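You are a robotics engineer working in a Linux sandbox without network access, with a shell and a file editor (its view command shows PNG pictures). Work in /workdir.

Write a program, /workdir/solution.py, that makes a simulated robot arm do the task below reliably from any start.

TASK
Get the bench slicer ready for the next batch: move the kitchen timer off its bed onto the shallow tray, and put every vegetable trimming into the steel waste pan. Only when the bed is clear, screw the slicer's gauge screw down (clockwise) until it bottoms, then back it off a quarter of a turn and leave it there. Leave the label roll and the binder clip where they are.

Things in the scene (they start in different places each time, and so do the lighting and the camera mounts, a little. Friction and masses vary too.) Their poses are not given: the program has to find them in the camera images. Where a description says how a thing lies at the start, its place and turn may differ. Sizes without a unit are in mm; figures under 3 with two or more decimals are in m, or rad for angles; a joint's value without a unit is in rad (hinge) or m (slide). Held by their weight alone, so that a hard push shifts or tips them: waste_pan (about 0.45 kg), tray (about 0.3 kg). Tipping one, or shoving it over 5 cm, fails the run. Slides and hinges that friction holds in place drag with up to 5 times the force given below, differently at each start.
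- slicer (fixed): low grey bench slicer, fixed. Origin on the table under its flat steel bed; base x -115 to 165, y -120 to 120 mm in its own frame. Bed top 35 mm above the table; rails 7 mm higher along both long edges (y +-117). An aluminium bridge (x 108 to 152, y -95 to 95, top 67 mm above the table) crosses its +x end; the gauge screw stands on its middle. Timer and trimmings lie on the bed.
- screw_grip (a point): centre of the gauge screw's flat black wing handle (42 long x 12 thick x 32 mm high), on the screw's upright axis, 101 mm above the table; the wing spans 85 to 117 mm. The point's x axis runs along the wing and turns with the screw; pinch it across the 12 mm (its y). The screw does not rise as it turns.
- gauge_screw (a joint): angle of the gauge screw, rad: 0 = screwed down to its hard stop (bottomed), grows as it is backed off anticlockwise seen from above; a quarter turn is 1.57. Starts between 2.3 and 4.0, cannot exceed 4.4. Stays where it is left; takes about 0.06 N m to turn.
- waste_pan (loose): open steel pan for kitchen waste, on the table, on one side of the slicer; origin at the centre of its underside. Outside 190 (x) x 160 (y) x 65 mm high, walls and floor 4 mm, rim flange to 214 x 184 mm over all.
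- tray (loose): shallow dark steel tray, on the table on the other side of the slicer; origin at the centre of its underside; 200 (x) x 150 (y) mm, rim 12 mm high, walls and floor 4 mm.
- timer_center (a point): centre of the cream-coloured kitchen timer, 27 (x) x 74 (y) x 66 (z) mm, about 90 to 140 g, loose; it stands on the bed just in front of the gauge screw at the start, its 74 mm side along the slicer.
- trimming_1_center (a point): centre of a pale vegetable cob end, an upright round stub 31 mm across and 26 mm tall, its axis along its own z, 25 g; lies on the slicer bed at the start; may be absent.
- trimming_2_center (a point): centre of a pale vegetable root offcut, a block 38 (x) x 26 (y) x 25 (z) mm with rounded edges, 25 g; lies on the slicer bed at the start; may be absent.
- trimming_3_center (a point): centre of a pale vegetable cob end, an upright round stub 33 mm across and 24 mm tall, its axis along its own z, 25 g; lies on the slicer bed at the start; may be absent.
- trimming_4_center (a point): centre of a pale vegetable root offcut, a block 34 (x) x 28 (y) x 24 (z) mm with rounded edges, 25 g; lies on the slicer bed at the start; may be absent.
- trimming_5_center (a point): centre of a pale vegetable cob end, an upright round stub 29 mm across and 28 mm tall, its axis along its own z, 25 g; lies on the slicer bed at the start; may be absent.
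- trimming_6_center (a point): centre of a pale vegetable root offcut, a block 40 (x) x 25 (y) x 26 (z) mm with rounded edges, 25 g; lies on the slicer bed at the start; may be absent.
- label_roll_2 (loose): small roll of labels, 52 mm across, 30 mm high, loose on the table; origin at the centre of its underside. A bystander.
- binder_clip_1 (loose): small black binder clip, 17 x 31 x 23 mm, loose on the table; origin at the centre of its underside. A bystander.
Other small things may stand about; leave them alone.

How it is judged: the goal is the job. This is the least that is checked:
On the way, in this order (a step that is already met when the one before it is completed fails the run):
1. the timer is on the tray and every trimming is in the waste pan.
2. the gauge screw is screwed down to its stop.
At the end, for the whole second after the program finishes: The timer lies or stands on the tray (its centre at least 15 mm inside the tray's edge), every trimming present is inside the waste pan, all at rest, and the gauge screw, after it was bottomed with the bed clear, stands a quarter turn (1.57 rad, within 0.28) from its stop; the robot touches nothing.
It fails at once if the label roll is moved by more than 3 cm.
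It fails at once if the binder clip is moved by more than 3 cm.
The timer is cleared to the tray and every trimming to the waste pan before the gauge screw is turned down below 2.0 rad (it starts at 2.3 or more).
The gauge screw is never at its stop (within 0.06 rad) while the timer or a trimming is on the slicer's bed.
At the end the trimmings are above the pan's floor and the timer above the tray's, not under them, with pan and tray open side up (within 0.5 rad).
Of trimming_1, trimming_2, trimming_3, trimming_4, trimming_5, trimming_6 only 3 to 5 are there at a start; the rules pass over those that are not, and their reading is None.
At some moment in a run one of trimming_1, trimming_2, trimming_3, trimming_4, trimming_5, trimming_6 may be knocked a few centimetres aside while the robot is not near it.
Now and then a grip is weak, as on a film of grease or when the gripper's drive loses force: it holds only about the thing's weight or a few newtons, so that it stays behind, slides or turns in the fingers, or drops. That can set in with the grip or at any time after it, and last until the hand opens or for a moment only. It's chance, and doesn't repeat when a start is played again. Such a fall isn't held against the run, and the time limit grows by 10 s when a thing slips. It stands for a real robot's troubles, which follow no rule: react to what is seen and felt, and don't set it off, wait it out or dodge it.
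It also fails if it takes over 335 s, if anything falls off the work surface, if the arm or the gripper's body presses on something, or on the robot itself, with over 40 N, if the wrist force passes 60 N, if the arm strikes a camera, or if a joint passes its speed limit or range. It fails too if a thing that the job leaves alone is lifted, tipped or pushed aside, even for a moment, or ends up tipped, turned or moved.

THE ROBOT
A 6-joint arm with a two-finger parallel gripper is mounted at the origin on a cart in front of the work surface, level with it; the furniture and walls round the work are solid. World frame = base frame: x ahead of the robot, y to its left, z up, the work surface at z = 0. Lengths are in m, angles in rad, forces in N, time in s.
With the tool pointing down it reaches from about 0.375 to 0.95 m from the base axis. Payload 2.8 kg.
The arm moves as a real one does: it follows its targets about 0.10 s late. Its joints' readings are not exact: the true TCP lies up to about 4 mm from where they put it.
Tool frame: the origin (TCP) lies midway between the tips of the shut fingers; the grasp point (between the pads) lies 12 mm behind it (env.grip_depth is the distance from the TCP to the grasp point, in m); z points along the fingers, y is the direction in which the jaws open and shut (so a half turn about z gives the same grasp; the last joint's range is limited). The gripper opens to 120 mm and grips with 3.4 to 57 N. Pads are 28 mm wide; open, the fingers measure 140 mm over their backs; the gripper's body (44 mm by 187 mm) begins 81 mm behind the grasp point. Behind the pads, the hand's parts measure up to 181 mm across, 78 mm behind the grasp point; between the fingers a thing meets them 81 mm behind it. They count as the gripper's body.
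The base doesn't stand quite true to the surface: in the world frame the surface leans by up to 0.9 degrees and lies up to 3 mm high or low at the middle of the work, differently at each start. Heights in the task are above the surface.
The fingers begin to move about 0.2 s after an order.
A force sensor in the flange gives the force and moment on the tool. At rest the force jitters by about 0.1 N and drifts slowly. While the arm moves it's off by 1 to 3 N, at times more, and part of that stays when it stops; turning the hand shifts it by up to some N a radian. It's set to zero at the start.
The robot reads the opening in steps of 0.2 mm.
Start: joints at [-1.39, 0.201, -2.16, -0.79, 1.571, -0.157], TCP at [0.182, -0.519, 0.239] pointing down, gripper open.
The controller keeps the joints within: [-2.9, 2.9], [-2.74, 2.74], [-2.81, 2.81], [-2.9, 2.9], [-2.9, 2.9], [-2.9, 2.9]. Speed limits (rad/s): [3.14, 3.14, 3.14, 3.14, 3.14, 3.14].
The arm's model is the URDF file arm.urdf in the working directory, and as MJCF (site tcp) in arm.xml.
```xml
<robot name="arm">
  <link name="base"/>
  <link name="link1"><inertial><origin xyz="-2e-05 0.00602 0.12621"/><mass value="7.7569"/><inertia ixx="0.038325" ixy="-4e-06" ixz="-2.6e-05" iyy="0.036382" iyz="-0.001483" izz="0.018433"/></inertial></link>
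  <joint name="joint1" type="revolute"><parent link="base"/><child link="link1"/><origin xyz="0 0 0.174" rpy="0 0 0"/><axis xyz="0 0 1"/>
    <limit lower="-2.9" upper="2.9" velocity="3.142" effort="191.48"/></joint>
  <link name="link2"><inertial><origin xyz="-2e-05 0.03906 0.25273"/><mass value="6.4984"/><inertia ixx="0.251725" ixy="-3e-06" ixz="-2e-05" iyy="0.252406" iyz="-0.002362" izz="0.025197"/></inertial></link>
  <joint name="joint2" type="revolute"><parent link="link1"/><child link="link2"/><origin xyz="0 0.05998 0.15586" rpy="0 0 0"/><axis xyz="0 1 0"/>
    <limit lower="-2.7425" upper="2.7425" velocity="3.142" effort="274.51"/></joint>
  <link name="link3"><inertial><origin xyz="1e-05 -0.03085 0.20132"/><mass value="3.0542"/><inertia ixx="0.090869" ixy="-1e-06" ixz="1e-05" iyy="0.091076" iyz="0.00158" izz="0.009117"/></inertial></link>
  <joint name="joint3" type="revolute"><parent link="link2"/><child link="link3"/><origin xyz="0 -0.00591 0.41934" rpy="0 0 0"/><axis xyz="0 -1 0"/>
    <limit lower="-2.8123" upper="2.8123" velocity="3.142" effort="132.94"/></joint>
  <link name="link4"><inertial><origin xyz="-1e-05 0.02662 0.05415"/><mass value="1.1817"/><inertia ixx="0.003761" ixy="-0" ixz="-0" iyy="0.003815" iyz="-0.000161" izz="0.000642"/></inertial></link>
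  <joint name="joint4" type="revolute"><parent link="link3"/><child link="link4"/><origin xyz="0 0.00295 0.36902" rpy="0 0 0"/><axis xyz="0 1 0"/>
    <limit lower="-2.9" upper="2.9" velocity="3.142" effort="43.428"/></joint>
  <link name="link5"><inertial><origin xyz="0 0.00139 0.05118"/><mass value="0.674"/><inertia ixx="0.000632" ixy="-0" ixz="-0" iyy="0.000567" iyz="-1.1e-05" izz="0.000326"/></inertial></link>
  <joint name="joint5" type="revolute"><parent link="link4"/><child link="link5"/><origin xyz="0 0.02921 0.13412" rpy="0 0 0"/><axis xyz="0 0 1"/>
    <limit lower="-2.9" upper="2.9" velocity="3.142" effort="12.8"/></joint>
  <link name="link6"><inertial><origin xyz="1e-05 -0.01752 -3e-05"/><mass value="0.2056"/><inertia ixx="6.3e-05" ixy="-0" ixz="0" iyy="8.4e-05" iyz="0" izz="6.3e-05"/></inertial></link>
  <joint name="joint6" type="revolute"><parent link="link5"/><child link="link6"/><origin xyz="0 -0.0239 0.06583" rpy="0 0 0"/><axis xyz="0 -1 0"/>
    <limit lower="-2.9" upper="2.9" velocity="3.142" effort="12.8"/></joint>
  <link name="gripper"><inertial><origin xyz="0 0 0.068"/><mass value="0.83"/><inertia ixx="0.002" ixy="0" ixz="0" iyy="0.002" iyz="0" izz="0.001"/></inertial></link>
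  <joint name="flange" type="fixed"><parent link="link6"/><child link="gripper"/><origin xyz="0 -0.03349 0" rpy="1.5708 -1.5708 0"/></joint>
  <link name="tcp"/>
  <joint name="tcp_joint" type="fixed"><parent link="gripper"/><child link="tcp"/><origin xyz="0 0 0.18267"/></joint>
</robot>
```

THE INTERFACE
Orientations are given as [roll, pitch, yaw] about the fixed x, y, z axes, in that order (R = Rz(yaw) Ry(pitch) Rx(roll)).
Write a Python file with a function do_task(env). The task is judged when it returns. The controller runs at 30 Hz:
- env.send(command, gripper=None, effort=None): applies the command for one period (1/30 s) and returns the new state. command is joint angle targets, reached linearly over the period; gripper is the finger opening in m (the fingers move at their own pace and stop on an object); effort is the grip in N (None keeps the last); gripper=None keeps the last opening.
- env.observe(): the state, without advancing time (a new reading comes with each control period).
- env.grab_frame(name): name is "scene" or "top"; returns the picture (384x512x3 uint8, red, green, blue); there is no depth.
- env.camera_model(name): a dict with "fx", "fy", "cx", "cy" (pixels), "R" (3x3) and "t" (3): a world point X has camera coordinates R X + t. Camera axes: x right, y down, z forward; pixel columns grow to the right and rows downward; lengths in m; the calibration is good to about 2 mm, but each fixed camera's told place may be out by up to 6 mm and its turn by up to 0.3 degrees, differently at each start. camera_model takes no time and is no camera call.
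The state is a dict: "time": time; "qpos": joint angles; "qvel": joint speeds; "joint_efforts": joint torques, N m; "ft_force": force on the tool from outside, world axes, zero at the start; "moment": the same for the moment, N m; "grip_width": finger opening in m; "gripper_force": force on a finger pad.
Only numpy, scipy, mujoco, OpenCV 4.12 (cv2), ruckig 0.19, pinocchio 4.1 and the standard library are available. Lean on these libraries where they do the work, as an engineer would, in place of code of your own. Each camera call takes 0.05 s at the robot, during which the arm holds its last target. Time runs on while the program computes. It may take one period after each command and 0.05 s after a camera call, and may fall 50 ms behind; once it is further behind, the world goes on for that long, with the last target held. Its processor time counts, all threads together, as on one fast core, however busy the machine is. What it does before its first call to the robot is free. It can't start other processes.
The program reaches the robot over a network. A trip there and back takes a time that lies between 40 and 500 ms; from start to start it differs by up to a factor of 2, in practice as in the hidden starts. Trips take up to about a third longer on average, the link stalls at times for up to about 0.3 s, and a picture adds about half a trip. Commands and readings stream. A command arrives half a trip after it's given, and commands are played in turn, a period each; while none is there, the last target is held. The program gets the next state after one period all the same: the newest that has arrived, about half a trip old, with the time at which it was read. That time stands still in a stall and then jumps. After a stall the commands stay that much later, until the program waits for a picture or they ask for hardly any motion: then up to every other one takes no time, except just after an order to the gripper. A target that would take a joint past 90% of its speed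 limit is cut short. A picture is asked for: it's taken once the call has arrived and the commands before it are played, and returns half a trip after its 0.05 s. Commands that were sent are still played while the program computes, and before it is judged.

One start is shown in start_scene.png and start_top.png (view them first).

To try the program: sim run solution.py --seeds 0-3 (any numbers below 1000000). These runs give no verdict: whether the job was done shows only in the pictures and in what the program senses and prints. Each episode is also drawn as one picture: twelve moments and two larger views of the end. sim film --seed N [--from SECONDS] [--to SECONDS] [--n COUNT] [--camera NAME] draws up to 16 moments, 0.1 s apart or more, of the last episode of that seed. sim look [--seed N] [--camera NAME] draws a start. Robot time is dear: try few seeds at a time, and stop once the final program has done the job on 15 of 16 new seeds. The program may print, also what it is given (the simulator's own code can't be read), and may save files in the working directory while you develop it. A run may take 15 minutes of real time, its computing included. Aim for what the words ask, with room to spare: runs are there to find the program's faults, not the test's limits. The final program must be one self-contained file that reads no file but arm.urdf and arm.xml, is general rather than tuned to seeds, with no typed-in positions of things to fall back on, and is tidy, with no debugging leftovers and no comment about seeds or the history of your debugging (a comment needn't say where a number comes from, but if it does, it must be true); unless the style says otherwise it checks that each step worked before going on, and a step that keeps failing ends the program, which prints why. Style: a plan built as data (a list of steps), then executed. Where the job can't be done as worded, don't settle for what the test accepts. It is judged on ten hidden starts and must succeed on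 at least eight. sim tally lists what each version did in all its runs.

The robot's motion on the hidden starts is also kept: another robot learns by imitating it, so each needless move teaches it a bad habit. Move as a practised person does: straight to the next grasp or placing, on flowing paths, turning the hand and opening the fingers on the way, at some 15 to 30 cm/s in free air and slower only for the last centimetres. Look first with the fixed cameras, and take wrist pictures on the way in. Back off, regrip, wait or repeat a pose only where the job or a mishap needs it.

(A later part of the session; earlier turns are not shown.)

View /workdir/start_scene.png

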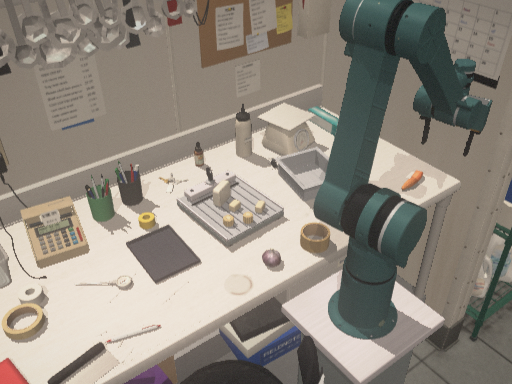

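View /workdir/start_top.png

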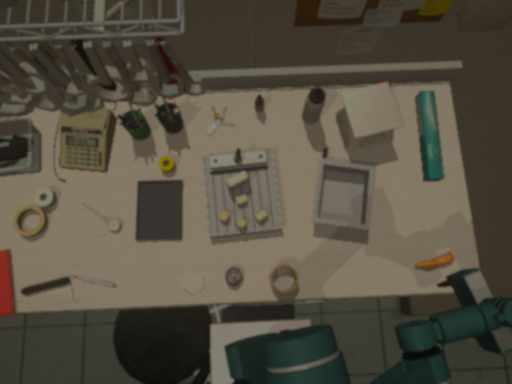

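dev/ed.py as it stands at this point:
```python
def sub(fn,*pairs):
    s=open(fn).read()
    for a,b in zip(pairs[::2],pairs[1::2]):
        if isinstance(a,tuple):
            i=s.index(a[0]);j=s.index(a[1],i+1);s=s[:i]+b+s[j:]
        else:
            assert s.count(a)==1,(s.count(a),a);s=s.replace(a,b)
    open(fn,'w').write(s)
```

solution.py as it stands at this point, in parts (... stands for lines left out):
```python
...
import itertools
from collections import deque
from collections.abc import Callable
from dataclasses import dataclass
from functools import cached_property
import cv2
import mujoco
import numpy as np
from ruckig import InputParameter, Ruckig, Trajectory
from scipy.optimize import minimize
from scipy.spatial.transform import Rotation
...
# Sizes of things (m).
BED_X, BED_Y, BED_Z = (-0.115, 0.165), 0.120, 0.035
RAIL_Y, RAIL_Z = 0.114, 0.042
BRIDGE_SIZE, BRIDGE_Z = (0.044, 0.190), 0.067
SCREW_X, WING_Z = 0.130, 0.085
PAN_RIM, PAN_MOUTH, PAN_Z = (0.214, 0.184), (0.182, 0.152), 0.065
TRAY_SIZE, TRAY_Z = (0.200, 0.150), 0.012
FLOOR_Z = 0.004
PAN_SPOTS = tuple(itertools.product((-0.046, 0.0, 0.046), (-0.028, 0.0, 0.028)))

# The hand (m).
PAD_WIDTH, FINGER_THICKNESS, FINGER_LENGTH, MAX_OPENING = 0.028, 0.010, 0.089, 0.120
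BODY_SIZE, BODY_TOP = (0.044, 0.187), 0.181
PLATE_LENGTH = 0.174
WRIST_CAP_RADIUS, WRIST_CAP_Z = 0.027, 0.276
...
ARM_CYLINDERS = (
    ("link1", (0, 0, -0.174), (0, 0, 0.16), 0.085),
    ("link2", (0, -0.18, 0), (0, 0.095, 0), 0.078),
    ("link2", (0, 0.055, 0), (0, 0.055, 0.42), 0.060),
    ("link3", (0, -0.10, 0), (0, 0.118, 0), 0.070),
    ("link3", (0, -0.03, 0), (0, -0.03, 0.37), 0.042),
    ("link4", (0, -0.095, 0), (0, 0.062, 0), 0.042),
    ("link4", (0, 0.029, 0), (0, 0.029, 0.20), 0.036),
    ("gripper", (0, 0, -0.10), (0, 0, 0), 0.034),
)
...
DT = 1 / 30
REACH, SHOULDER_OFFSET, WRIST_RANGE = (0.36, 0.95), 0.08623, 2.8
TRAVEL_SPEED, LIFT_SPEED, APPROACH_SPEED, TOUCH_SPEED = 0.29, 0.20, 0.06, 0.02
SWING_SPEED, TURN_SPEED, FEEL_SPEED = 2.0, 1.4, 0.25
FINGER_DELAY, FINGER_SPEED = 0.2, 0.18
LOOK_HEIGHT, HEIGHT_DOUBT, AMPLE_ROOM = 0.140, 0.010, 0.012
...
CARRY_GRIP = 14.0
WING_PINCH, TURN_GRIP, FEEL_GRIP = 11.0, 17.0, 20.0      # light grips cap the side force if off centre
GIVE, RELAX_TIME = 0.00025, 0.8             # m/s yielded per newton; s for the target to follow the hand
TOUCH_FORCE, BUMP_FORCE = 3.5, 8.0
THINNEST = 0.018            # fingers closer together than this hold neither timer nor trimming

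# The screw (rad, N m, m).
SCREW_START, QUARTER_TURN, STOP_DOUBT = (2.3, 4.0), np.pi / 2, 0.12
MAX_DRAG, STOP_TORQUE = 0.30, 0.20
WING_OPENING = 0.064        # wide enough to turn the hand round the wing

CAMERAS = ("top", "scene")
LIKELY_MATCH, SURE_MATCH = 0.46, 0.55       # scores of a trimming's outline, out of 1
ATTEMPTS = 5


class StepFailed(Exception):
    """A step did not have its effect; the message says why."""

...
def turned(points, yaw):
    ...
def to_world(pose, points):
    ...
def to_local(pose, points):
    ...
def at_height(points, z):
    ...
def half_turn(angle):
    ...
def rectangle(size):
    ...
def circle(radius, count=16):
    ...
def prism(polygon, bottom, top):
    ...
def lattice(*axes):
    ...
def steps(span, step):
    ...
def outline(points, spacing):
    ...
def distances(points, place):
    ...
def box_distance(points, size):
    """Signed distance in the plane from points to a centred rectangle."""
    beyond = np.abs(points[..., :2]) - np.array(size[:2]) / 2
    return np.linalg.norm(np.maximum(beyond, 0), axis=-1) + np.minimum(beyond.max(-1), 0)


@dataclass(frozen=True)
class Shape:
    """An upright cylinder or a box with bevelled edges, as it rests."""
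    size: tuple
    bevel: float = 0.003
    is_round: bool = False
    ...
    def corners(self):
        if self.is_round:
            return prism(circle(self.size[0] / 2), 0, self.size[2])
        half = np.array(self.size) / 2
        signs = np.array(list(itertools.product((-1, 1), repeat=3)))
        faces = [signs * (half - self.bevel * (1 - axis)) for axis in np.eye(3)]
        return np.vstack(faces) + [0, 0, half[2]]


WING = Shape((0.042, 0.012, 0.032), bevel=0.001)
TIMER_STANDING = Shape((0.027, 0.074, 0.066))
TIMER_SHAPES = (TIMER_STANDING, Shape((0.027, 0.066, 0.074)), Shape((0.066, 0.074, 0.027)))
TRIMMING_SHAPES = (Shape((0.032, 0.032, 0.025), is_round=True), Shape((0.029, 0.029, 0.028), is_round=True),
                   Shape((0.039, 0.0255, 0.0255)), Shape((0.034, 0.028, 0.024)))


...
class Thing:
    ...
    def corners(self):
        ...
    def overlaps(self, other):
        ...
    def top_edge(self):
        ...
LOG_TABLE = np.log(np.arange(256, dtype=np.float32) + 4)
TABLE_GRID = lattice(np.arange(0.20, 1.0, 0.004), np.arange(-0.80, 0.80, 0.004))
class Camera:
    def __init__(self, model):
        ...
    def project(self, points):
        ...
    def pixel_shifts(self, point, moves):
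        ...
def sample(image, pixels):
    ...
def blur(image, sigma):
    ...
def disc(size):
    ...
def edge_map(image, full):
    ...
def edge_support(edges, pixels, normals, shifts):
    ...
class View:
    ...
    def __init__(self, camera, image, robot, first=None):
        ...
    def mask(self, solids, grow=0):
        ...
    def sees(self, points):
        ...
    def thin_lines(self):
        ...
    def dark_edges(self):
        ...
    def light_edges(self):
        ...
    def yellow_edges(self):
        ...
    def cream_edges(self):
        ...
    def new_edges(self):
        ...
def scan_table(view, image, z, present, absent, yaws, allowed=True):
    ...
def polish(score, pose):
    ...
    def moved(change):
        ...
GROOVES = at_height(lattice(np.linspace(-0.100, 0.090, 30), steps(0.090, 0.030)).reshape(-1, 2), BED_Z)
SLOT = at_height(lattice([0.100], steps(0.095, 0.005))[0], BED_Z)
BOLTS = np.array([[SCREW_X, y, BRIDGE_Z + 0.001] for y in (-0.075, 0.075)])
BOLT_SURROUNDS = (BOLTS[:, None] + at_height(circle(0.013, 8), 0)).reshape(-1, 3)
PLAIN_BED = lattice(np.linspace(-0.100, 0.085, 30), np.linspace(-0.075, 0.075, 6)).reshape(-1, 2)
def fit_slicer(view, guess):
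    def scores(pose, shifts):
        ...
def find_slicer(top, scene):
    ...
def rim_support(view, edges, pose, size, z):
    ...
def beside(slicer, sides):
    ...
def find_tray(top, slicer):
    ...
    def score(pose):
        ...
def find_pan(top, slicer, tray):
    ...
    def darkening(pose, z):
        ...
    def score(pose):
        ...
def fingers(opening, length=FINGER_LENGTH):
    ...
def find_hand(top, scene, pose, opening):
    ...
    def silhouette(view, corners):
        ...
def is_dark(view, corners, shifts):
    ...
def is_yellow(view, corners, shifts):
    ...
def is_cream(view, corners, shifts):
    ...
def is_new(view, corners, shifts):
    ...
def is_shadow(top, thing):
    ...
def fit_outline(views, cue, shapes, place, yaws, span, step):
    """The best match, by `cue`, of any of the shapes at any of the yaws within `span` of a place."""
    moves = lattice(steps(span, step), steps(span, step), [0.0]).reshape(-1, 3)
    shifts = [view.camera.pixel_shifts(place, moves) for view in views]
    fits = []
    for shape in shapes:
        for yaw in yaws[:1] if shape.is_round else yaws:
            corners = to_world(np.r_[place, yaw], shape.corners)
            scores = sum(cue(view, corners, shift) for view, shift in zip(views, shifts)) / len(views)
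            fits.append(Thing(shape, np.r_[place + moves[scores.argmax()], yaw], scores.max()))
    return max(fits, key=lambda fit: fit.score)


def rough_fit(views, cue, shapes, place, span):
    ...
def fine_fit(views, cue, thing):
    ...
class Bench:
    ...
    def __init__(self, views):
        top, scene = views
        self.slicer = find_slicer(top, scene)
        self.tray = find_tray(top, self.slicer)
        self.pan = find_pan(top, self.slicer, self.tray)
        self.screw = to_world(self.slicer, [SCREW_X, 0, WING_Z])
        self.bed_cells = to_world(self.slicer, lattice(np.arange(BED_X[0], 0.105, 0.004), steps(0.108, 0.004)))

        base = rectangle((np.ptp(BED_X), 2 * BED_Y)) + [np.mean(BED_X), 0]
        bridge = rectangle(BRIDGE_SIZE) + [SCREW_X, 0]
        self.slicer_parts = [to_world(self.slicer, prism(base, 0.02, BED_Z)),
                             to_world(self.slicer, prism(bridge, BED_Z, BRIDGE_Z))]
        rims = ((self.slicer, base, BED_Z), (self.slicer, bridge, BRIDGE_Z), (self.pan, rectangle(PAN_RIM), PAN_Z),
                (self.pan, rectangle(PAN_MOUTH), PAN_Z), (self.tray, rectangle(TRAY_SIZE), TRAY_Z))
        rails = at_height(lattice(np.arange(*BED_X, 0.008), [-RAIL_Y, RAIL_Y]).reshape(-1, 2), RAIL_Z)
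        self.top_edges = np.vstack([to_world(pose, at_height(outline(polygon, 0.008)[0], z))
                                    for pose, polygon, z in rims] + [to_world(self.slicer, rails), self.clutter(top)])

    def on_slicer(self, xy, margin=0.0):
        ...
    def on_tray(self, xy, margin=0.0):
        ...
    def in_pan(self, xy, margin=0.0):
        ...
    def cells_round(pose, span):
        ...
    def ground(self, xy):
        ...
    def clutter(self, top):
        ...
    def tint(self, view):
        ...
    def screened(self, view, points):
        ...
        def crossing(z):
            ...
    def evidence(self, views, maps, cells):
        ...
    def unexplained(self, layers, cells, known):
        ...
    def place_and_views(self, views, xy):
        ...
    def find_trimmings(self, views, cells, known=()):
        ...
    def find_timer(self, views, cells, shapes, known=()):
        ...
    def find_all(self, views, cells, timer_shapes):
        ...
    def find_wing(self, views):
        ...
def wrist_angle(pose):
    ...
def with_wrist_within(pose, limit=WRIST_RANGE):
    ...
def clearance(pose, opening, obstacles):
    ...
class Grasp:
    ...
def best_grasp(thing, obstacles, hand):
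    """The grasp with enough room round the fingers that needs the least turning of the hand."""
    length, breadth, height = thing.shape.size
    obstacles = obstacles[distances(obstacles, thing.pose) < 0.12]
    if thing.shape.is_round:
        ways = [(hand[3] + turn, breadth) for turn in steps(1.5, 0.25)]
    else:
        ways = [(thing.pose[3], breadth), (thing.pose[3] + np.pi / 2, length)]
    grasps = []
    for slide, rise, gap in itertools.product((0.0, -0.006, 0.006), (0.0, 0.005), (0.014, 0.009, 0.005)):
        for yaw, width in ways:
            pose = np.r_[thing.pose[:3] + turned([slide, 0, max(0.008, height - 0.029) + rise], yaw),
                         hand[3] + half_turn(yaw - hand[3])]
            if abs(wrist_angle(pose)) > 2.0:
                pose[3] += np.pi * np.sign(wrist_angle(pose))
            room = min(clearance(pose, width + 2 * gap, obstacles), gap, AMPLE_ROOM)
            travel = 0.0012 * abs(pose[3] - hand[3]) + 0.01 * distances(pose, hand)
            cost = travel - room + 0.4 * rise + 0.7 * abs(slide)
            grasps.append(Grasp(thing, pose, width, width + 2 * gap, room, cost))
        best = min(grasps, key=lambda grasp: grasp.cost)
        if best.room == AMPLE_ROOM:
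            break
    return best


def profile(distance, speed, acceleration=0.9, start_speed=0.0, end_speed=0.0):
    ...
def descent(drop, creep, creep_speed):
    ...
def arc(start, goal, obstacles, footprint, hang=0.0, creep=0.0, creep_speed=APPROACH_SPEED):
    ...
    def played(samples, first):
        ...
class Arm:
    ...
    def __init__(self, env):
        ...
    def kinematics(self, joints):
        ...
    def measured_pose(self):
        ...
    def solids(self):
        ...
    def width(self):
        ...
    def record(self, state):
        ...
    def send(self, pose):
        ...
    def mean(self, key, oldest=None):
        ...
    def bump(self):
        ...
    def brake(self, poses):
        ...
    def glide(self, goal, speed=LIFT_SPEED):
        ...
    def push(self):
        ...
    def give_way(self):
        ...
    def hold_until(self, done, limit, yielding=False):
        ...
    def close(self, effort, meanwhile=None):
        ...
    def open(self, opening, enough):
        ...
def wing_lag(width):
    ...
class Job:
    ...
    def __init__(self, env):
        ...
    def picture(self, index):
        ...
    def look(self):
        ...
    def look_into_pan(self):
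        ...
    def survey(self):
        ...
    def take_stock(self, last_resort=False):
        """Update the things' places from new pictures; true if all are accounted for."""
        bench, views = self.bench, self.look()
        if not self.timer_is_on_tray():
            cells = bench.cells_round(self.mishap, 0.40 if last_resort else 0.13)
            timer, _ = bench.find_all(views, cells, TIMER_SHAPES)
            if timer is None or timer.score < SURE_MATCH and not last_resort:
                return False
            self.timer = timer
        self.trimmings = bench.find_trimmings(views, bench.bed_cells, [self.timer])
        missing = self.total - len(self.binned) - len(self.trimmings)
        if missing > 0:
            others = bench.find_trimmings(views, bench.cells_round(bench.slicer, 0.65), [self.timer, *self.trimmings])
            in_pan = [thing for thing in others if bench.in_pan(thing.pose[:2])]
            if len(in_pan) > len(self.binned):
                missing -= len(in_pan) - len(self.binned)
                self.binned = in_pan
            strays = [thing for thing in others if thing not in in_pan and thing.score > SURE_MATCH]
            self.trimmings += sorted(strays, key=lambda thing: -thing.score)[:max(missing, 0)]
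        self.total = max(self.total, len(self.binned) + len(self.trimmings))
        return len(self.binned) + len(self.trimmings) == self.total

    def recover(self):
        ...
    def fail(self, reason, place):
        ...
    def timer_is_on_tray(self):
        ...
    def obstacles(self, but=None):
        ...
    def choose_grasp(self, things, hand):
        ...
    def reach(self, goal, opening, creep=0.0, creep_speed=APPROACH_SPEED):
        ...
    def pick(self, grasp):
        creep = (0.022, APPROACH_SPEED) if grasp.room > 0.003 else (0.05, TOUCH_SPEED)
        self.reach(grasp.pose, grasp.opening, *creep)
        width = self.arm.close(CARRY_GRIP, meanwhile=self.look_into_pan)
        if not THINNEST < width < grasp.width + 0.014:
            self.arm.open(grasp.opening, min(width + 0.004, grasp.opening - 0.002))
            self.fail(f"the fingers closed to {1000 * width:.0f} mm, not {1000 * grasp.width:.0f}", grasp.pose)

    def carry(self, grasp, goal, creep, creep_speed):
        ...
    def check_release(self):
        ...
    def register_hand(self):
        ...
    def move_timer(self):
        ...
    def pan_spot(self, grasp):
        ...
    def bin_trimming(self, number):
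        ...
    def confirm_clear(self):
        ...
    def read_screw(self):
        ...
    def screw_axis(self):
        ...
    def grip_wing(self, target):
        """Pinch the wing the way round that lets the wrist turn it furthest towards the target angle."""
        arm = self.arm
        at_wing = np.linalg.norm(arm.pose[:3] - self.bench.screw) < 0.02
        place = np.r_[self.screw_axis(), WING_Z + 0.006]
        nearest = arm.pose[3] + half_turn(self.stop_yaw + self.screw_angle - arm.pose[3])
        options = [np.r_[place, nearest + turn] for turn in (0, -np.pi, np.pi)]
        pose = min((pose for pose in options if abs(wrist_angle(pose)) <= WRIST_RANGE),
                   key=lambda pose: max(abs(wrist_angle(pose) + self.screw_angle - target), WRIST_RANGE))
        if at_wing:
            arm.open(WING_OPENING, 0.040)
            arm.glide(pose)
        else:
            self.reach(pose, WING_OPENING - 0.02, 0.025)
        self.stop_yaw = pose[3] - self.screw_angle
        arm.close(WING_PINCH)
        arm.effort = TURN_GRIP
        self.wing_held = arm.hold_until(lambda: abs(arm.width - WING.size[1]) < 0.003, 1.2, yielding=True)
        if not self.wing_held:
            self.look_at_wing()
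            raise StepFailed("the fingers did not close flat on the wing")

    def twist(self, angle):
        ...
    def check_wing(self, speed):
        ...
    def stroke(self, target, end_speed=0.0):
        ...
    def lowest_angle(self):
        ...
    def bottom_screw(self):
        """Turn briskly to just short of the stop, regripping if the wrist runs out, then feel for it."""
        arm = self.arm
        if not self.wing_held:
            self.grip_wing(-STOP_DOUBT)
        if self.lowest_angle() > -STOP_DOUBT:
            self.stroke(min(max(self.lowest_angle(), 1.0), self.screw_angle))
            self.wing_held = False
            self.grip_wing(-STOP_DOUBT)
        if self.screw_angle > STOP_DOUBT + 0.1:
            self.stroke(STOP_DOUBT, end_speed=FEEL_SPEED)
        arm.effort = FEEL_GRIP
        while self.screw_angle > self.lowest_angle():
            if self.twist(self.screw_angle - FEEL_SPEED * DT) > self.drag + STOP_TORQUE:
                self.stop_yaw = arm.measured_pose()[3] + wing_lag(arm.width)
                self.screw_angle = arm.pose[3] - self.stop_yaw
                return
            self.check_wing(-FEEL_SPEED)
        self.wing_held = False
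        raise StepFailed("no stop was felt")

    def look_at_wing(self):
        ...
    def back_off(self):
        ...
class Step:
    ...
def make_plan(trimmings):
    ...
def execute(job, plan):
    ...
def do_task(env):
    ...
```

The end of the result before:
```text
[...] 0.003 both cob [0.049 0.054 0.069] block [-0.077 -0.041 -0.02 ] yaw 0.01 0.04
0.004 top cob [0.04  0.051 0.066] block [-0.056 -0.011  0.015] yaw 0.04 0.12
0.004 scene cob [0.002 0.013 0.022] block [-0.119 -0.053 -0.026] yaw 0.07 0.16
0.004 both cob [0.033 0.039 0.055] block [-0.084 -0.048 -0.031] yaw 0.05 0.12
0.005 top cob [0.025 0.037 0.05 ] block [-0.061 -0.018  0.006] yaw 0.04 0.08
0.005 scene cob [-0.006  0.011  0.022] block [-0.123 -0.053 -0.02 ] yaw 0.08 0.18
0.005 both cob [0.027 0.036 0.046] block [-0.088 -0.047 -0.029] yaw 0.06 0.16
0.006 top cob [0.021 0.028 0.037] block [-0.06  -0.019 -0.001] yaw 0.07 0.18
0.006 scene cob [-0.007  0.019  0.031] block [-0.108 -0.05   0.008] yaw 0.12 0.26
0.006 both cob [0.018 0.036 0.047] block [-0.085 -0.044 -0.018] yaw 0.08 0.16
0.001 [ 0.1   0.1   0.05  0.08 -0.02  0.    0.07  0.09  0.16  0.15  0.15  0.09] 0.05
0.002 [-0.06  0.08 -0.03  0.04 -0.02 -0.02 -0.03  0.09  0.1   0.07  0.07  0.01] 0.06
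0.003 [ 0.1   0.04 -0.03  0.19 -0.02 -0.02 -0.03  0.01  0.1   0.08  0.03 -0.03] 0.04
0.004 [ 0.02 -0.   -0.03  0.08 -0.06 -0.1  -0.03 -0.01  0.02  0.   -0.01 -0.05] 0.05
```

```bash
cd /workdir/dev; python3 - <<'E'
from ed import sub
sub('../solution.py',"    bevel: float = 0.003\n","","self.bevel","BEVEL",", bevel=0.001","","FLOOR_Z = 0.004\n","FLOOR_Z, BEVEL = 0.004, 0.004\n",
"    return max(fits, key=lambda fit: fit.score)\n\n\ndef rough_fit","    return max(fits, key=lambda fit: fit.score - 0.02 * fit.shape.is_round)     # blur flatters round outlines\n\n\ndef rough_fit",
"timer.score < SURE_MATCH","timer.score < LIKELY_MATCH","scores of a trimming's outline","scores of a fitted outline","(0.05, TOUCH_SPEED)","(0.065, TOUCH_SPEED)",
"(self.pan, rectangle(PAN_RIM), PAN_Z),\n                (self.pan, rectangle(PAN_MOUTH), PAN_Z), (self.tray","\n                (self.pan, rectangle(np.add(PAN_RIM, 0.006)), PAN_Z), (self.pan, rectangle(PAN_MOUTH), PAN_Z),\n                (self.tray",
"(0.0, -0.006, 0.006), (0.0, 0.005)","(0.0, -0.005, 0.005, -0.010, 0.010), (0.0, 0.005)",
"        self.stop_yaw = pose[3] - self.screw_angle\n","        self.stop_yaw, self.drag = pose[3] - self.screw_angle, MAX_DRAG\n",
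'''            if self.twist(self.screw_angle - FEEL_SPEED * DT) > self.drag + STOP_TORQUE:
''','''            torque = self.twist(self.screw_angle - FEEL_SPEED * DT)
            if torque > self.drag + STOP_TORQUE and arm.measured_pose()[3] < self.stop_yaw + 0.02:
''')
E
sed -i 's/ *$//' ../solution.py; sed -n '/^class Arm/,$p' ../solution.py; awk 'length>120' ../solution.py; wc -l ../solution.py
```

```text
class Arm:
    """Streams poses of the hand, in the cameras' frame, and keeps the recent readings."""

    def __init__(self, env):
        self.env = env
        self.model = mujoco.MjModel.from_xml_path("arm.xml")
        self.data = mujoco.MjData(self.model)
        self.offset = np.zeros(3)
        self.state = env.observe()
        self.history = deque([self.state] * 12, maxlen=12)
        self.joints = np.array(self.state["qpos"])
        self.pose = self.measured_pose()
        self.opening, self.effort = MAX_OPENING, CARRY_GRIP
        self.free_force, self.free_torque = np.zeros(3), 0.0

    def kinematics(self, joints):
        self.data.qpos[:] = joints
        mujoco.mj_kinematics(self.model, self.data)
        mujoco.mj_comPos(self.model, self.data)
        site = self.data.site("tcp")
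        return site.xpos + self.offset, site.xmat.reshape(3, 3)

    def measured_pose(self):
        joints = self.state["qpos"]
        return np.r_[self.kinematics(joints)[0], joints[0] - joints[5]]

    def solids(self):
        """The corners of convex solids that enclose the robot."""
        hand = [*fingers(self.width), prism(rectangle(BODY_SIZE), FINGER_LENGTH, BODY_TOP)]
        pose = self.measured_pose()
        solids = [to_world(pose, part) for part in hand]
        for name, start, end, radius in ARM_CYLINDERS:
            body = self.data.body(name)
            ring = circle(radius) @ np.eye(3)[np.equal(start, end)]
            solids.append(np.vstack([start + ring, end + ring]) @ body.xmat.reshape(3, 3).T + body.xpos + self.offset)
        return solids

    @property
    def width(self):
        return self.state["grip_width"]

    def record(self, state):
        if state["time"] > self.state["time"]:
            self.history.append(state)
        self.state = state

    def send(self, pose):
        wanted, jacobian = Rotation.from_euler("xyz", [np.pi, 0, pose[3]]).as_matrix(), np.zeros((6, 6))
        for _ in range(3):
            position, rotation = self.kinematics(self.joints)
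            mujoco.mj_jacSite(self.model, self.data, jacobian[:3], jacobian[3:], self.model.site("tcp").id)
            error = np.r_[pose[:3] - position, Rotation.from_matrix(wanted @ rotation.T).as_rotvec()]
            self.joints = np.clip(self.joints + np.linalg.solve(jacobian, error), *(0.99 * self.model.jnt_range.T))
        self.pose = np.array(pose)
        self.record(self.env.send(self.joints, gripper=self.opening, effort=self.effort))

    def mean(self, key, oldest=None):
        return np.mean([state[key] for state in list(self.history)[:oldest]], 0)

    def bump(self):
        """How much the upward force on the hand has grown in the last moments."""
        return self.state["ft_force"][2] - self.mean("ft_force", oldest=5)[2]

    def brake(self, poses):
        """Come to rest along the poses that were to follow."""
        path = np.vstack([self.pose, poses])
        for tick in np.cumsum(np.linspace(1, 0, 8)[1:]):
            self.send([np.interp(tick, np.arange(len(path)), axis) for axis in path.T])

    def glide(self, goal, speed=LIFT_SPEED):
        start = self.pose
        length = max(np.linalg.norm((goal - start)[:3]), abs(goal[3] - start[3]) * speed / SWING_SPEED, 1e-4)
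        for done in profile(length, speed):
            self.send(start + (goal - start) * done / length)

    def push(self):
        """The force on the hand that has built up since the fingers shut."""
        return self.state["ft_force"] - self.free_force

    def give_way(self):
        """The present pose, shifted a little to ease the push on the hand."""
        push = self.push()
        size = np.linalg.norm(push)
        if size < 5.0:
            return self.pose
        velocity = GIVE * push * min(size - 5.0, 25.0) / size + (self.measured_pose() - self.pose)[:3] / RELAX_TIME
        return self.pose + np.r_[velocity * DT, 0]

    def hold_until(self, done, limit, yielding=False):
        for _ in range(round(limit / DT)):
            self.send(self.give_way() if yielding else self.pose)
            if done():
                return True
        return False

    def close(self, effort, meanwhile=None):
        """Shut the fingers and return the opening at which they come to rest."""
        before = self.width
        self.free_force, self.free_torque = self.mean("ft_force"), self.mean("moment")[2]
        self.opening, self.effort = 0.0, effort
        self.send(self.pose)
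        if meanwhile:
            meanwhile()
        self.hold_until(lambda: self.width < before - 0.006
                        and abs(self.width - self.history[-3]["grip_width"]) < 0.0005, 1.5, yielding=True)
        return self.width

    def open(self, opening, enough):
        """Open the fingers, and return as soon as they are `enough` apart."""
        self.opening = opening
        if not self.hold_until(lambda: self.width >= enough, 2.0):
            raise StepFailed("the fingers do not open")


# ---------------------------------------------------------------------------- the job

def wing_lag(width):
    """The angle between wing and pads at which the wing holds the fingers `width` apart."""
    lags = np.linspace(0, 1.25, 26)
    length, thickness = WING.size[:2]
    widths = np.where(lags < 0.6, thickness / np.cos(lags) + PAD_WIDTH * np.tan(lags),
                      length * np.sin(lags) + thickness * np.cos(lags))
    return np.interp(width, widths, lags)


class Job:
    """What is known about the bench, and the actions that the plan's steps call."""

    def __init__(self, env):
        self.env, self.arm = env, Arm(env)
        self.home = self.arm.pose
        self.cameras = self.first_views = self.views = self.bench = self.wing = self.timer = None
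        self.trimmings = []         # those still to be moved, as last seen
        self.binned = []            # those in the pan
        self.seen_in_pan = []
        self.total = 0
        self.mishap = None          # where a thing was lost track of, until it is found again
        self.screw_angle = self.stop_yaw = None
        self.wing_held, self.drag = False, MAX_DRAG
        self.turn_poses = []        # measured poses of the hand with the wing flat between the pads

    # -- looking

    def picture(self, index):
        image = self.env.grab_frame(CAMERAS[index])
        self.arm.record(self.env.observe())
        return View(self.cameras[index], image, self.arm.solids(), self.first_views[index])

    def look(self):
        self.views = [self.picture(index) for index in range(len(CAMERAS))]
        return self.views

    def look_into_pan(self):
        """See where the trimmings in the pan have come to lie, so as not to land the next one on them."""
        if not self.binned:
            return
        cells = to_world(self.bench.pan, lattice(steps(0.080, 0.004), steps(0.064, 0.004)))
        self.seen_in_pan = self.bench.find_trimmings([self.picture(CAMERAS.index("top"))], cells)
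        if len(self.seen_in_pan) == len(self.binned):
            self.binned = list(self.seen_in_pan)

    def survey(self):
        self.cameras = [Camera(self.env.camera_model(name)) for name in CAMERAS]
        self.first_views = [None] * len(CAMERAS)
        views = self.first_views = self.look()
        self.bench = Bench(views)
        self.timer, self.trimmings = self.bench.find_all(views, self.bench.bed_cells, [TIMER_STANDING])
        self.total = len(self.trimmings)
        self.wing = self.bench.find_wing(views)
        if self.timer is None or not self.trimmings:
            raise StepFailed("the timer and the trimmings are not to be seen on the bed")

    def take_stock(self, last_resort=False):
        """Update the things' places from new pictures; true if all are accounted for."""
        bench, views = self.bench, self.look()
        if not self.timer_is_on_tray():
            cells = bench.cells_round(self.mishap, 0.40 if last_resort else 0.13)
            timer, _ = bench.find_all(views, cells, TIMER_SHAPES)
            if timer is None or timer.score < LIKELY_MATCH and not last_resort:
                return False
            self.timer = timer
        self.trimmings = bench.find_trimmings(views, bench.bed_cells, [self.timer])
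        missing = self.total - len(self.binned) - len(self.trimmings)
        if missing > 0:
            others = bench.find_trimmings(views, bench.cells_round(bench.slicer, 0.65), [self.timer, *self.trimmings])
            in_pan = [thing for thing in others if bench.in_pan(thing.pose[:2])]
            if len(in_pan) > len(self.binned):
                missing -= len(in_pan) - len(self.binned)
                self.binned = in_pan
            strays = [thing for thing in others if thing not in in_pan and thing.score > SURE_MATCH]
            self.trimmings += sorted(strays, key=lambda thing: -thing.score)[:max(missing, 0)]
        self.total = max(self.total, len(self.binned) + len(self.trimmings))
        return len(self.binned) + len(self.trimmings) == self.total

    def recover(self):
        """After a mishap, find everything again, moving the arm out of the picture only if need be."""
        if self.mishap is None:
            return
        arm = self.arm
        if arm.pose[2] < LOOK_HEIGHT:
            arm.glide(np.r_[arm.pose[:2], LOOK_HEIGHT, arm.pose[3]])
        radial = self.mishap[:2] * min(1.0, 0.55 / np.hypot(*self.mishap[:2]))
        aside = min((turned(radial, swing) for swing in (-0.6, 0.75)), key=lambda xy: distances(xy, arm.pose))
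        for vantage in (None, with_wrist_within(np.r_[aside, 0.18, arm.pose[3]]), self.home):
            if vantage is not None:
                self.reach(vantage, arm.opening)
            if self.take_stock(last_resort=vantage is self.home):
                self.mishap = None
                return
        raise StepFailed("a thing is not to be seen anywhere")

    def fail(self, reason, place):
        self.mishap = place
        raise StepFailed(reason)

    def timer_is_on_tray(self):
        return self.timer is not None and self.bench.on_tray(self.timer.corners()[:, :2]).all()

    def obstacles(self, but=None):
        things = [self.wing, self.timer, *self.trimmings, *self.binned]
        return np.vstack([self.bench.top_edges] + [thing.top_edge() for thing in things if thing not in (but, None)])

    # -- moving things

    def choose_grasp(self, things, hand):
        grasp = min((best_grasp(thing, self.obstacles(but=thing), hand) for thing in things),
                    key=lambda grasp: grasp.cost)
        if not REACH[0] < np.hypot(*grasp.pose[:2]) < REACH[1]:
            self.fail("a thing lies out of reach", grasp.pose)
        return grasp

    def reach(self, goal, opening, creep=0.0, creep_speed=APPROACH_SPEED):
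        """Move the empty hand to a pose, setting the fingers on the way."""
        arm = self.arm
        footprint = (PAD_WIDTH, max(opening, arm.opening) + 2 * FINGER_THICKNESS)
        poses, clear_at = arc(arm.pose, goal, self.obstacles(), footprint, 0.0, creep, creep_speed)
        entering = np.flatnonzero(poses[:, 2] >= min(goal[2] + 0.045, poses[:, 2].max()))[-1]
        for i, pose in enumerate(poses):
            if i == min(clear_at, entering):
                arm.opening = opening
                if (entering - i) * DT < FINGER_DELAY + abs(opening - arm.width) / FINGER_SPEED:
                    arm.hold_until(lambda: abs(opening - arm.width) < 0.012, 2.0)
            arm.send(pose)
            if arm.bump() > BUMP_FORCE:
                arm.send(arm.measured_pose())
                arm.glide(arm.pose + [0, 0, 0.03, 0])
                self.fail("the fingers met something on the way down", goal)

    def pick(self, grasp):
        creep = (0.022, APPROACH_SPEED) if grasp.room > 0.003 else (0.065, TOUCH_SPEED)
        self.reach(grasp.pose, grasp.opening, *creep)
        width = self.arm.close(CARRY_GRIP, meanwhile=self.look_into_pan)
        if not THINNEST < width < grasp.width + 0.014:
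            self.arm.open(grasp.opening, min(width + 0.004, grasp.opening - 0.002))
            self.fail(f"the fingers closed to {1000 * width:.0f} mm, not {1000 * grasp.width:.0f}", grasp.pose)

    def carry(self, grasp, goal, creep, creep_speed):
        """Carry the held thing to a pose, or until it touches down, and let go; returns it as placed."""
        arm, thing = self.arm, grasp.thing
        hang = grasp.pose[2] - thing.pose[2]
        load = np.ptp(to_local(grasp.pose, thing.corners()), axis=0)
        footprint = (max(load[0], PAD_WIDTH), load[1] + 2 * FINGER_THICKNESS)
        poses, _ = arc(arm.pose, goal, self.obstacles(but=thing), footprint, hang, creep, creep_speed)
        held_width, last_held = arm.width, grasp.pose
        for i, pose in enumerate(poses):
            arm.send(pose)
            if arm.width > held_width - 0.004:
                last_held = arm.measured_pose()
            if arm.width < THINNEST:
                arm.brake(poses[i + 1:])
                self.fail("the thing slipped out of the fingers", last_held)
            if distances(pose, goal) < 0.01 and arm.bump() > (TOUCH_FORCE if pose[2] < goal[2] + creep else BUMP_FORCE):
                arm.send(np.r_[pose[:2], arm.measured_pose()[2], pose[3]])
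                break
        arm.opening = arm.width + 0.014
        arm.send(arm.pose)
        return Thing(thing.shape, np.r_[goal[:2], FLOOR_Z, thing.pose[3] + goal[3] - grasp.pose[3]])

    def check_release(self):
        """Look at the bed while the fingers open."""
        if not self.take_stock():
            self.mishap = self.bench.slicer
        self.arm.open(self.arm.opening, self.arm.opening - 0.008)

    def register_hand(self):
        """Stop above the timer, the hand across the arm where both cameras see it, and tie the arm to them."""
        grasp = self.choose_grasp([self.timer], with_wrist_within(self.timer.pose, 0.0))
        above = with_wrist_within(np.r_[grasp.pose[:2], LOOK_HEIGHT, grasp.pose[3]], 0.55)
        if np.linalg.norm(self.arm.pose - above) > 0.001:
            self.reach(above, grasp.opening)
        offset, score = find_hand(*self.look(), self.arm.measured_pose(), self.arm.width)
        if score < 0.2:
            raise StepFailed("the hand is not to be seen")
        self.arm.offset = self.arm.offset + offset
        self.arm.pose[:3] += offset

    def move_timer(self):
        self.recover()
        if self.timer_is_on_tray():
            return
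        grasp = self.choose_grasp([self.timer], self.arm.pose)
        self.pick(grasp)
        lowest = FLOOR_Z + grasp.pose[2] - self.timer.pose[2] - HEIGHT_DOUBT
        goal = with_wrist_within(np.r_[self.bench.tray[:2], lowest, grasp.pose[3]])
        self.timer = self.carry(grasp, goal, 2 * HEIGHT_DOUBT, TOUCH_SPEED)
        self.check_release()

    def pan_spot(self, grasp):
        """Where to let go of a trimming: just above a free part of the pan's floor."""
        walls = self.bench.top_edges[self.bench.in_pan(self.bench.top_edges[:, :2], -0.005)]
        others = np.vstack([np.zeros((0, 3))] + [thing.top_edge() for thing in self.binned + self.seen_in_pan])
        height = FLOOR_Z + grasp.pose[2] - grasp.thing.pose[2] + 0.007
        options = []
        for spot, turn in itertools.product(PAN_SPOTS, steps(0.8, 0.4)):
            pose = with_wrist_within(np.r_[to_world(self.bench.pan, spot), height, grasp.pose[3] + turn])
            to_walls = clearance(pose, grasp.width + 0.014, walls)
            to_others = clearance(pose, grasp.width + 0.006, others)
            if to_others < 0.006:
                pose[2] += 0.025
            room = 2 * min(to_walls, 0.010) + min(to_others, 0.009)
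            travel = 0.003 * abs(turn) + 0.005 * np.linalg.norm((pose - grasp.pose)[:2])
            options.append((travel - room - 0.1 * np.hypot(*spot), pose))       # corners first
        return min(options, key=lambda option: option[0])[1]

    def bin_trimming(self, number):
        self.recover()
        if len(self.binned) >= number:
            return
        grasp = self.choose_grasp(self.trimmings, self.arm.pose)
        self.pick(grasp)
        self.binned.append(self.carry(grasp, self.pan_spot(grasp), 0.012, APPROACH_SPEED))
        self.check_release()

    def confirm_clear(self):
        """By the last pictures, nothing is left about and the timer is on the tray."""
        self.move_timer()
        while len(self.binned) < self.total:
            self.bin_trimming(len(self.binned) + 1)
        self.timer = self.bench.find_timer(self.views, self.bench.cells_round(self.bench.tray, 0.06), TIMER_SHAPES)
        if not self.timer_is_on_tray():
            self.mishap = self.bench.tray
            raise StepFailed("the timer is not to be seen on the tray")

    # -- the screw

    def read_screw(self):
        """At the stop the wing lies along the slicer, and the starting range is under a half turn."""
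        self.wing = self.bench.find_wing(self.views)
        self.stop_yaw = self.bench.slicer[3]
        middle = np.mean(SCREW_START)
        self.screw_angle = middle + half_turn(self.wing.pose[3] - self.stop_yaw - middle)

    def screw_axis(self):
        """Where the screw stands: as seen, corrected by the planes between the pads while turning it."""
        seen = (self.bench.screw[:2] + self.wing.pose[:2]) / 2
        poses = np.reshape(self.turn_poses, (-1, 4))
        normals = np.c_[-np.sin(poses[:, 3]), np.cos(poses[:, 3])]
        misses = np.sum(normals * (poses[:, :2] - seen), 1)
        return seen + np.linalg.solve(normals.T @ normals + 0.3 * np.eye(2), normals.T @ misses)

    def grip_wing(self, target):
        """Pinch the wing the way round that lets the wrist turn it furthest towards the target angle."""
        arm = self.arm
        at_wing = np.linalg.norm(arm.pose[:3] - self.bench.screw) < 0.02
        place = np.r_[self.screw_axis(), WING_Z + 0.006]
        nearest = arm.pose[3] + half_turn(self.stop_yaw + self.screw_angle - arm.pose[3])
        options = [np.r_[place, nearest + turn] for turn in (0, -np.pi, np.pi)]
        pose = min((pose for pose in options if abs(wrist_angle(pose)) <= WRIST_RANGE),
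                   key=lambda pose: max(abs(wrist_angle(pose) + self.screw_angle - target), WRIST_RANGE))
        if at_wing:
            arm.open(WING_OPENING, 0.040)
            arm.glide(pose)
        else:
            self.reach(pose, WING_OPENING - 0.02, 0.025)
        self.stop_yaw, self.drag = pose[3] - self.screw_angle, MAX_DRAG
        arm.close(WING_PINCH)
        arm.effort = TURN_GRIP
        self.wing_held = arm.hold_until(lambda: abs(arm.width - WING.size[1]) < 0.003, 1.2, yielding=True)
        if not self.wing_held:
            self.look_at_wing()
            raise StepFailed("the fingers did not close flat on the wing")

    def twist(self, angle):
        """Turn the held wing for one period, giving way to sideways force; returns the torque felt."""
        arm = self.arm
        arm.send(np.r_[arm.give_way()[:3], self.stop_yaw + angle])
        self.screw_angle = angle
        if arm.width < WING.size[1] + 0.001:
            self.turn_poses.append(arm.measured_pose())
        return arm.state["moment"][2] - arm.free_torque

    def check_wing(self, speed):
        """A wing that stays behind prises the fingers apart: stop, and work out where it is."""
        arm = self.arm
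        if arm.width < WING.size[1] + 0.005:
            return
        for share in np.r_[np.linspace(0.75, 0, 4), np.zeros(10)]:
            self.twist(self.screw_angle + share * speed * DT)
        self.screw_angle -= np.sign(speed) * wing_lag(arm.width)
        self.wing_held = arm.width < WING.size[1] + 0.002
        raise StepFailed("the wing turned in the fingers")

    def stroke(self, target, end_speed=0.0):
        """Turn the screw to an angle, more slowly while the hand is giving way, and note its drag."""
        arm, start = self.arm, self.screw_angle
        done = np.r_[0, profile(abs(target - start), TURN_SPEED, 4.0, end_speed=end_speed)]
        arm.effort, tick, pace, torques = TURN_GRIP, 0.0, 1.0, []
        while tick < len(done) - 1:
            pace += 0.3 * (np.interp(np.linalg.norm(arm.push()), (12.0, 30.0), (1.0, 0.25)) - pace)
            tick += pace
            angle = start + np.sign(target - start) * np.interp(tick, np.arange(len(done)), done)
            speed = (angle - self.screw_angle) / DT
            torques.append(self.twist(angle))
            self.check_wing(speed)
        if target < start - 0.45:
            self.drag = np.median(torques[-8:])

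    def lowest_angle(self):
        """How far down the wrist can turn the screw in the present grip."""
        return self.screw_angle + wrist_angle(self.arm.pose) - WRIST_RANGE

    def bottom_screw(self):
        """Turn briskly to just short of the stop, regripping if the wrist runs out, then feel for it."""
        arm = self.arm
        if not self.wing_held:
            self.grip_wing(-STOP_DOUBT)
        if self.lowest_angle() > -STOP_DOUBT:
            self.stroke(min(max(self.lowest_angle(), 1.0), self.screw_angle))
            self.wing_held = False
            self.grip_wing(-STOP_DOUBT)
        if self.screw_angle > STOP_DOUBT + 0.1:
            self.stroke(STOP_DOUBT, end_speed=FEEL_SPEED)
        arm.effort = FEEL_GRIP
        while self.screw_angle > self.lowest_angle():
            torque = self.twist(self.screw_angle - FEEL_SPEED * DT)
            if torque > self.drag + STOP_TORQUE and arm.measured_pose()[3] < self.stop_yaw + 0.02:
                self.stop_yaw = arm.measured_pose()[3] + wing_lag(arm.width)
                self.screw_angle = arm.pose[3] - self.stop_yaw
                return
            self.check_wing(-FEEL_SPEED)
        self.wing_held = False
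        raise StepFailed("no stop was felt")

    def look_at_wing(self):
        """Let go of the wing, lift the hand clear of it and correct the screw's angle by sight."""
        arm = self.arm
        self.wing_held = False
        arm.open(max(arm.width + 0.02, WING_OPENING - 0.02), arm.width + 0.006)
        arm.glide(np.r_[arm.pose[:2], LOOK_HEIGHT + 0.035, arm.pose[3]])
        self.wing = self.bench.find_wing(self.look())
        self.screw_angle += half_turn(self.wing.pose[3] - self.stop_yaw - self.screw_angle)

    def back_off(self):
        if not self.wing_held:
            self.grip_wing(QUARTER_TURN)
        self.stroke(QUARTER_TURN)
        self.look_at_wing()
        if abs(self.screw_angle - QUARTER_TURN) > 0.25:
            raise StepFailed(f"the screw stands at {self.screw_angle:.2f} rad")


@dataclass
class Step:
    name: str
    action: Callable
    arguments: tuple = ()


def make_plan(trimmings):
    return [
        Step("bring the hand over the timer", Job.register_hand),
        Step("move the timer to the tray", Job.move_timer),
        *(Step(f"put trimming {n} in the waste pan", Job.bin_trimming, (n,)) for n in range(1, trimmings + 1)),
        Step("confirm that the bed is clear", Job.confirm_clear),
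        Step("read the screw's angle", Job.read_screw),
        Step("screw the gauge down to its stop", Job.bottom_screw),
        Step("back the gauge off a quarter turn", Job.back_off),
    ]


def execute(job, plan):
    """Carry out the steps in order; false if one of them keeps failing."""
    for step in plan:
        for _ in range(ATTEMPTS):
            try:
                step.action(job, *step.arguments)
                break
            except StepFailed as failure:
                print(f"{step.name}: {failure}")
        else:
            print(f"Stopped: could not {step.name} in {ATTEMPTS} attempts.")
            return False
    return True


def do_task(env):
    job = Job(env)
    if execute(job, [Step("survey the bench", Job.survey)]) and execute(job, make_plan(job.total)):
        print(f"Done: timer on the tray, {job.total} trimmings in the pan, screw at {job.screw_angle:.2f} rad.")
        return sum(weight * sample(view.thin_lines, view.camera.project(to_world(pose, points)) + shifts[:, None]).mean(1)
            layers.append((view, pixels, np.where(blocked | self.screened(view, points), np.inf, sample(image, pixels))))
        seen = [np.where(sample(view.mask([thing.corners() for thing in known], 2).view(np.uint8), pixels), np.inf, shown)
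1263 ../solution.py
```

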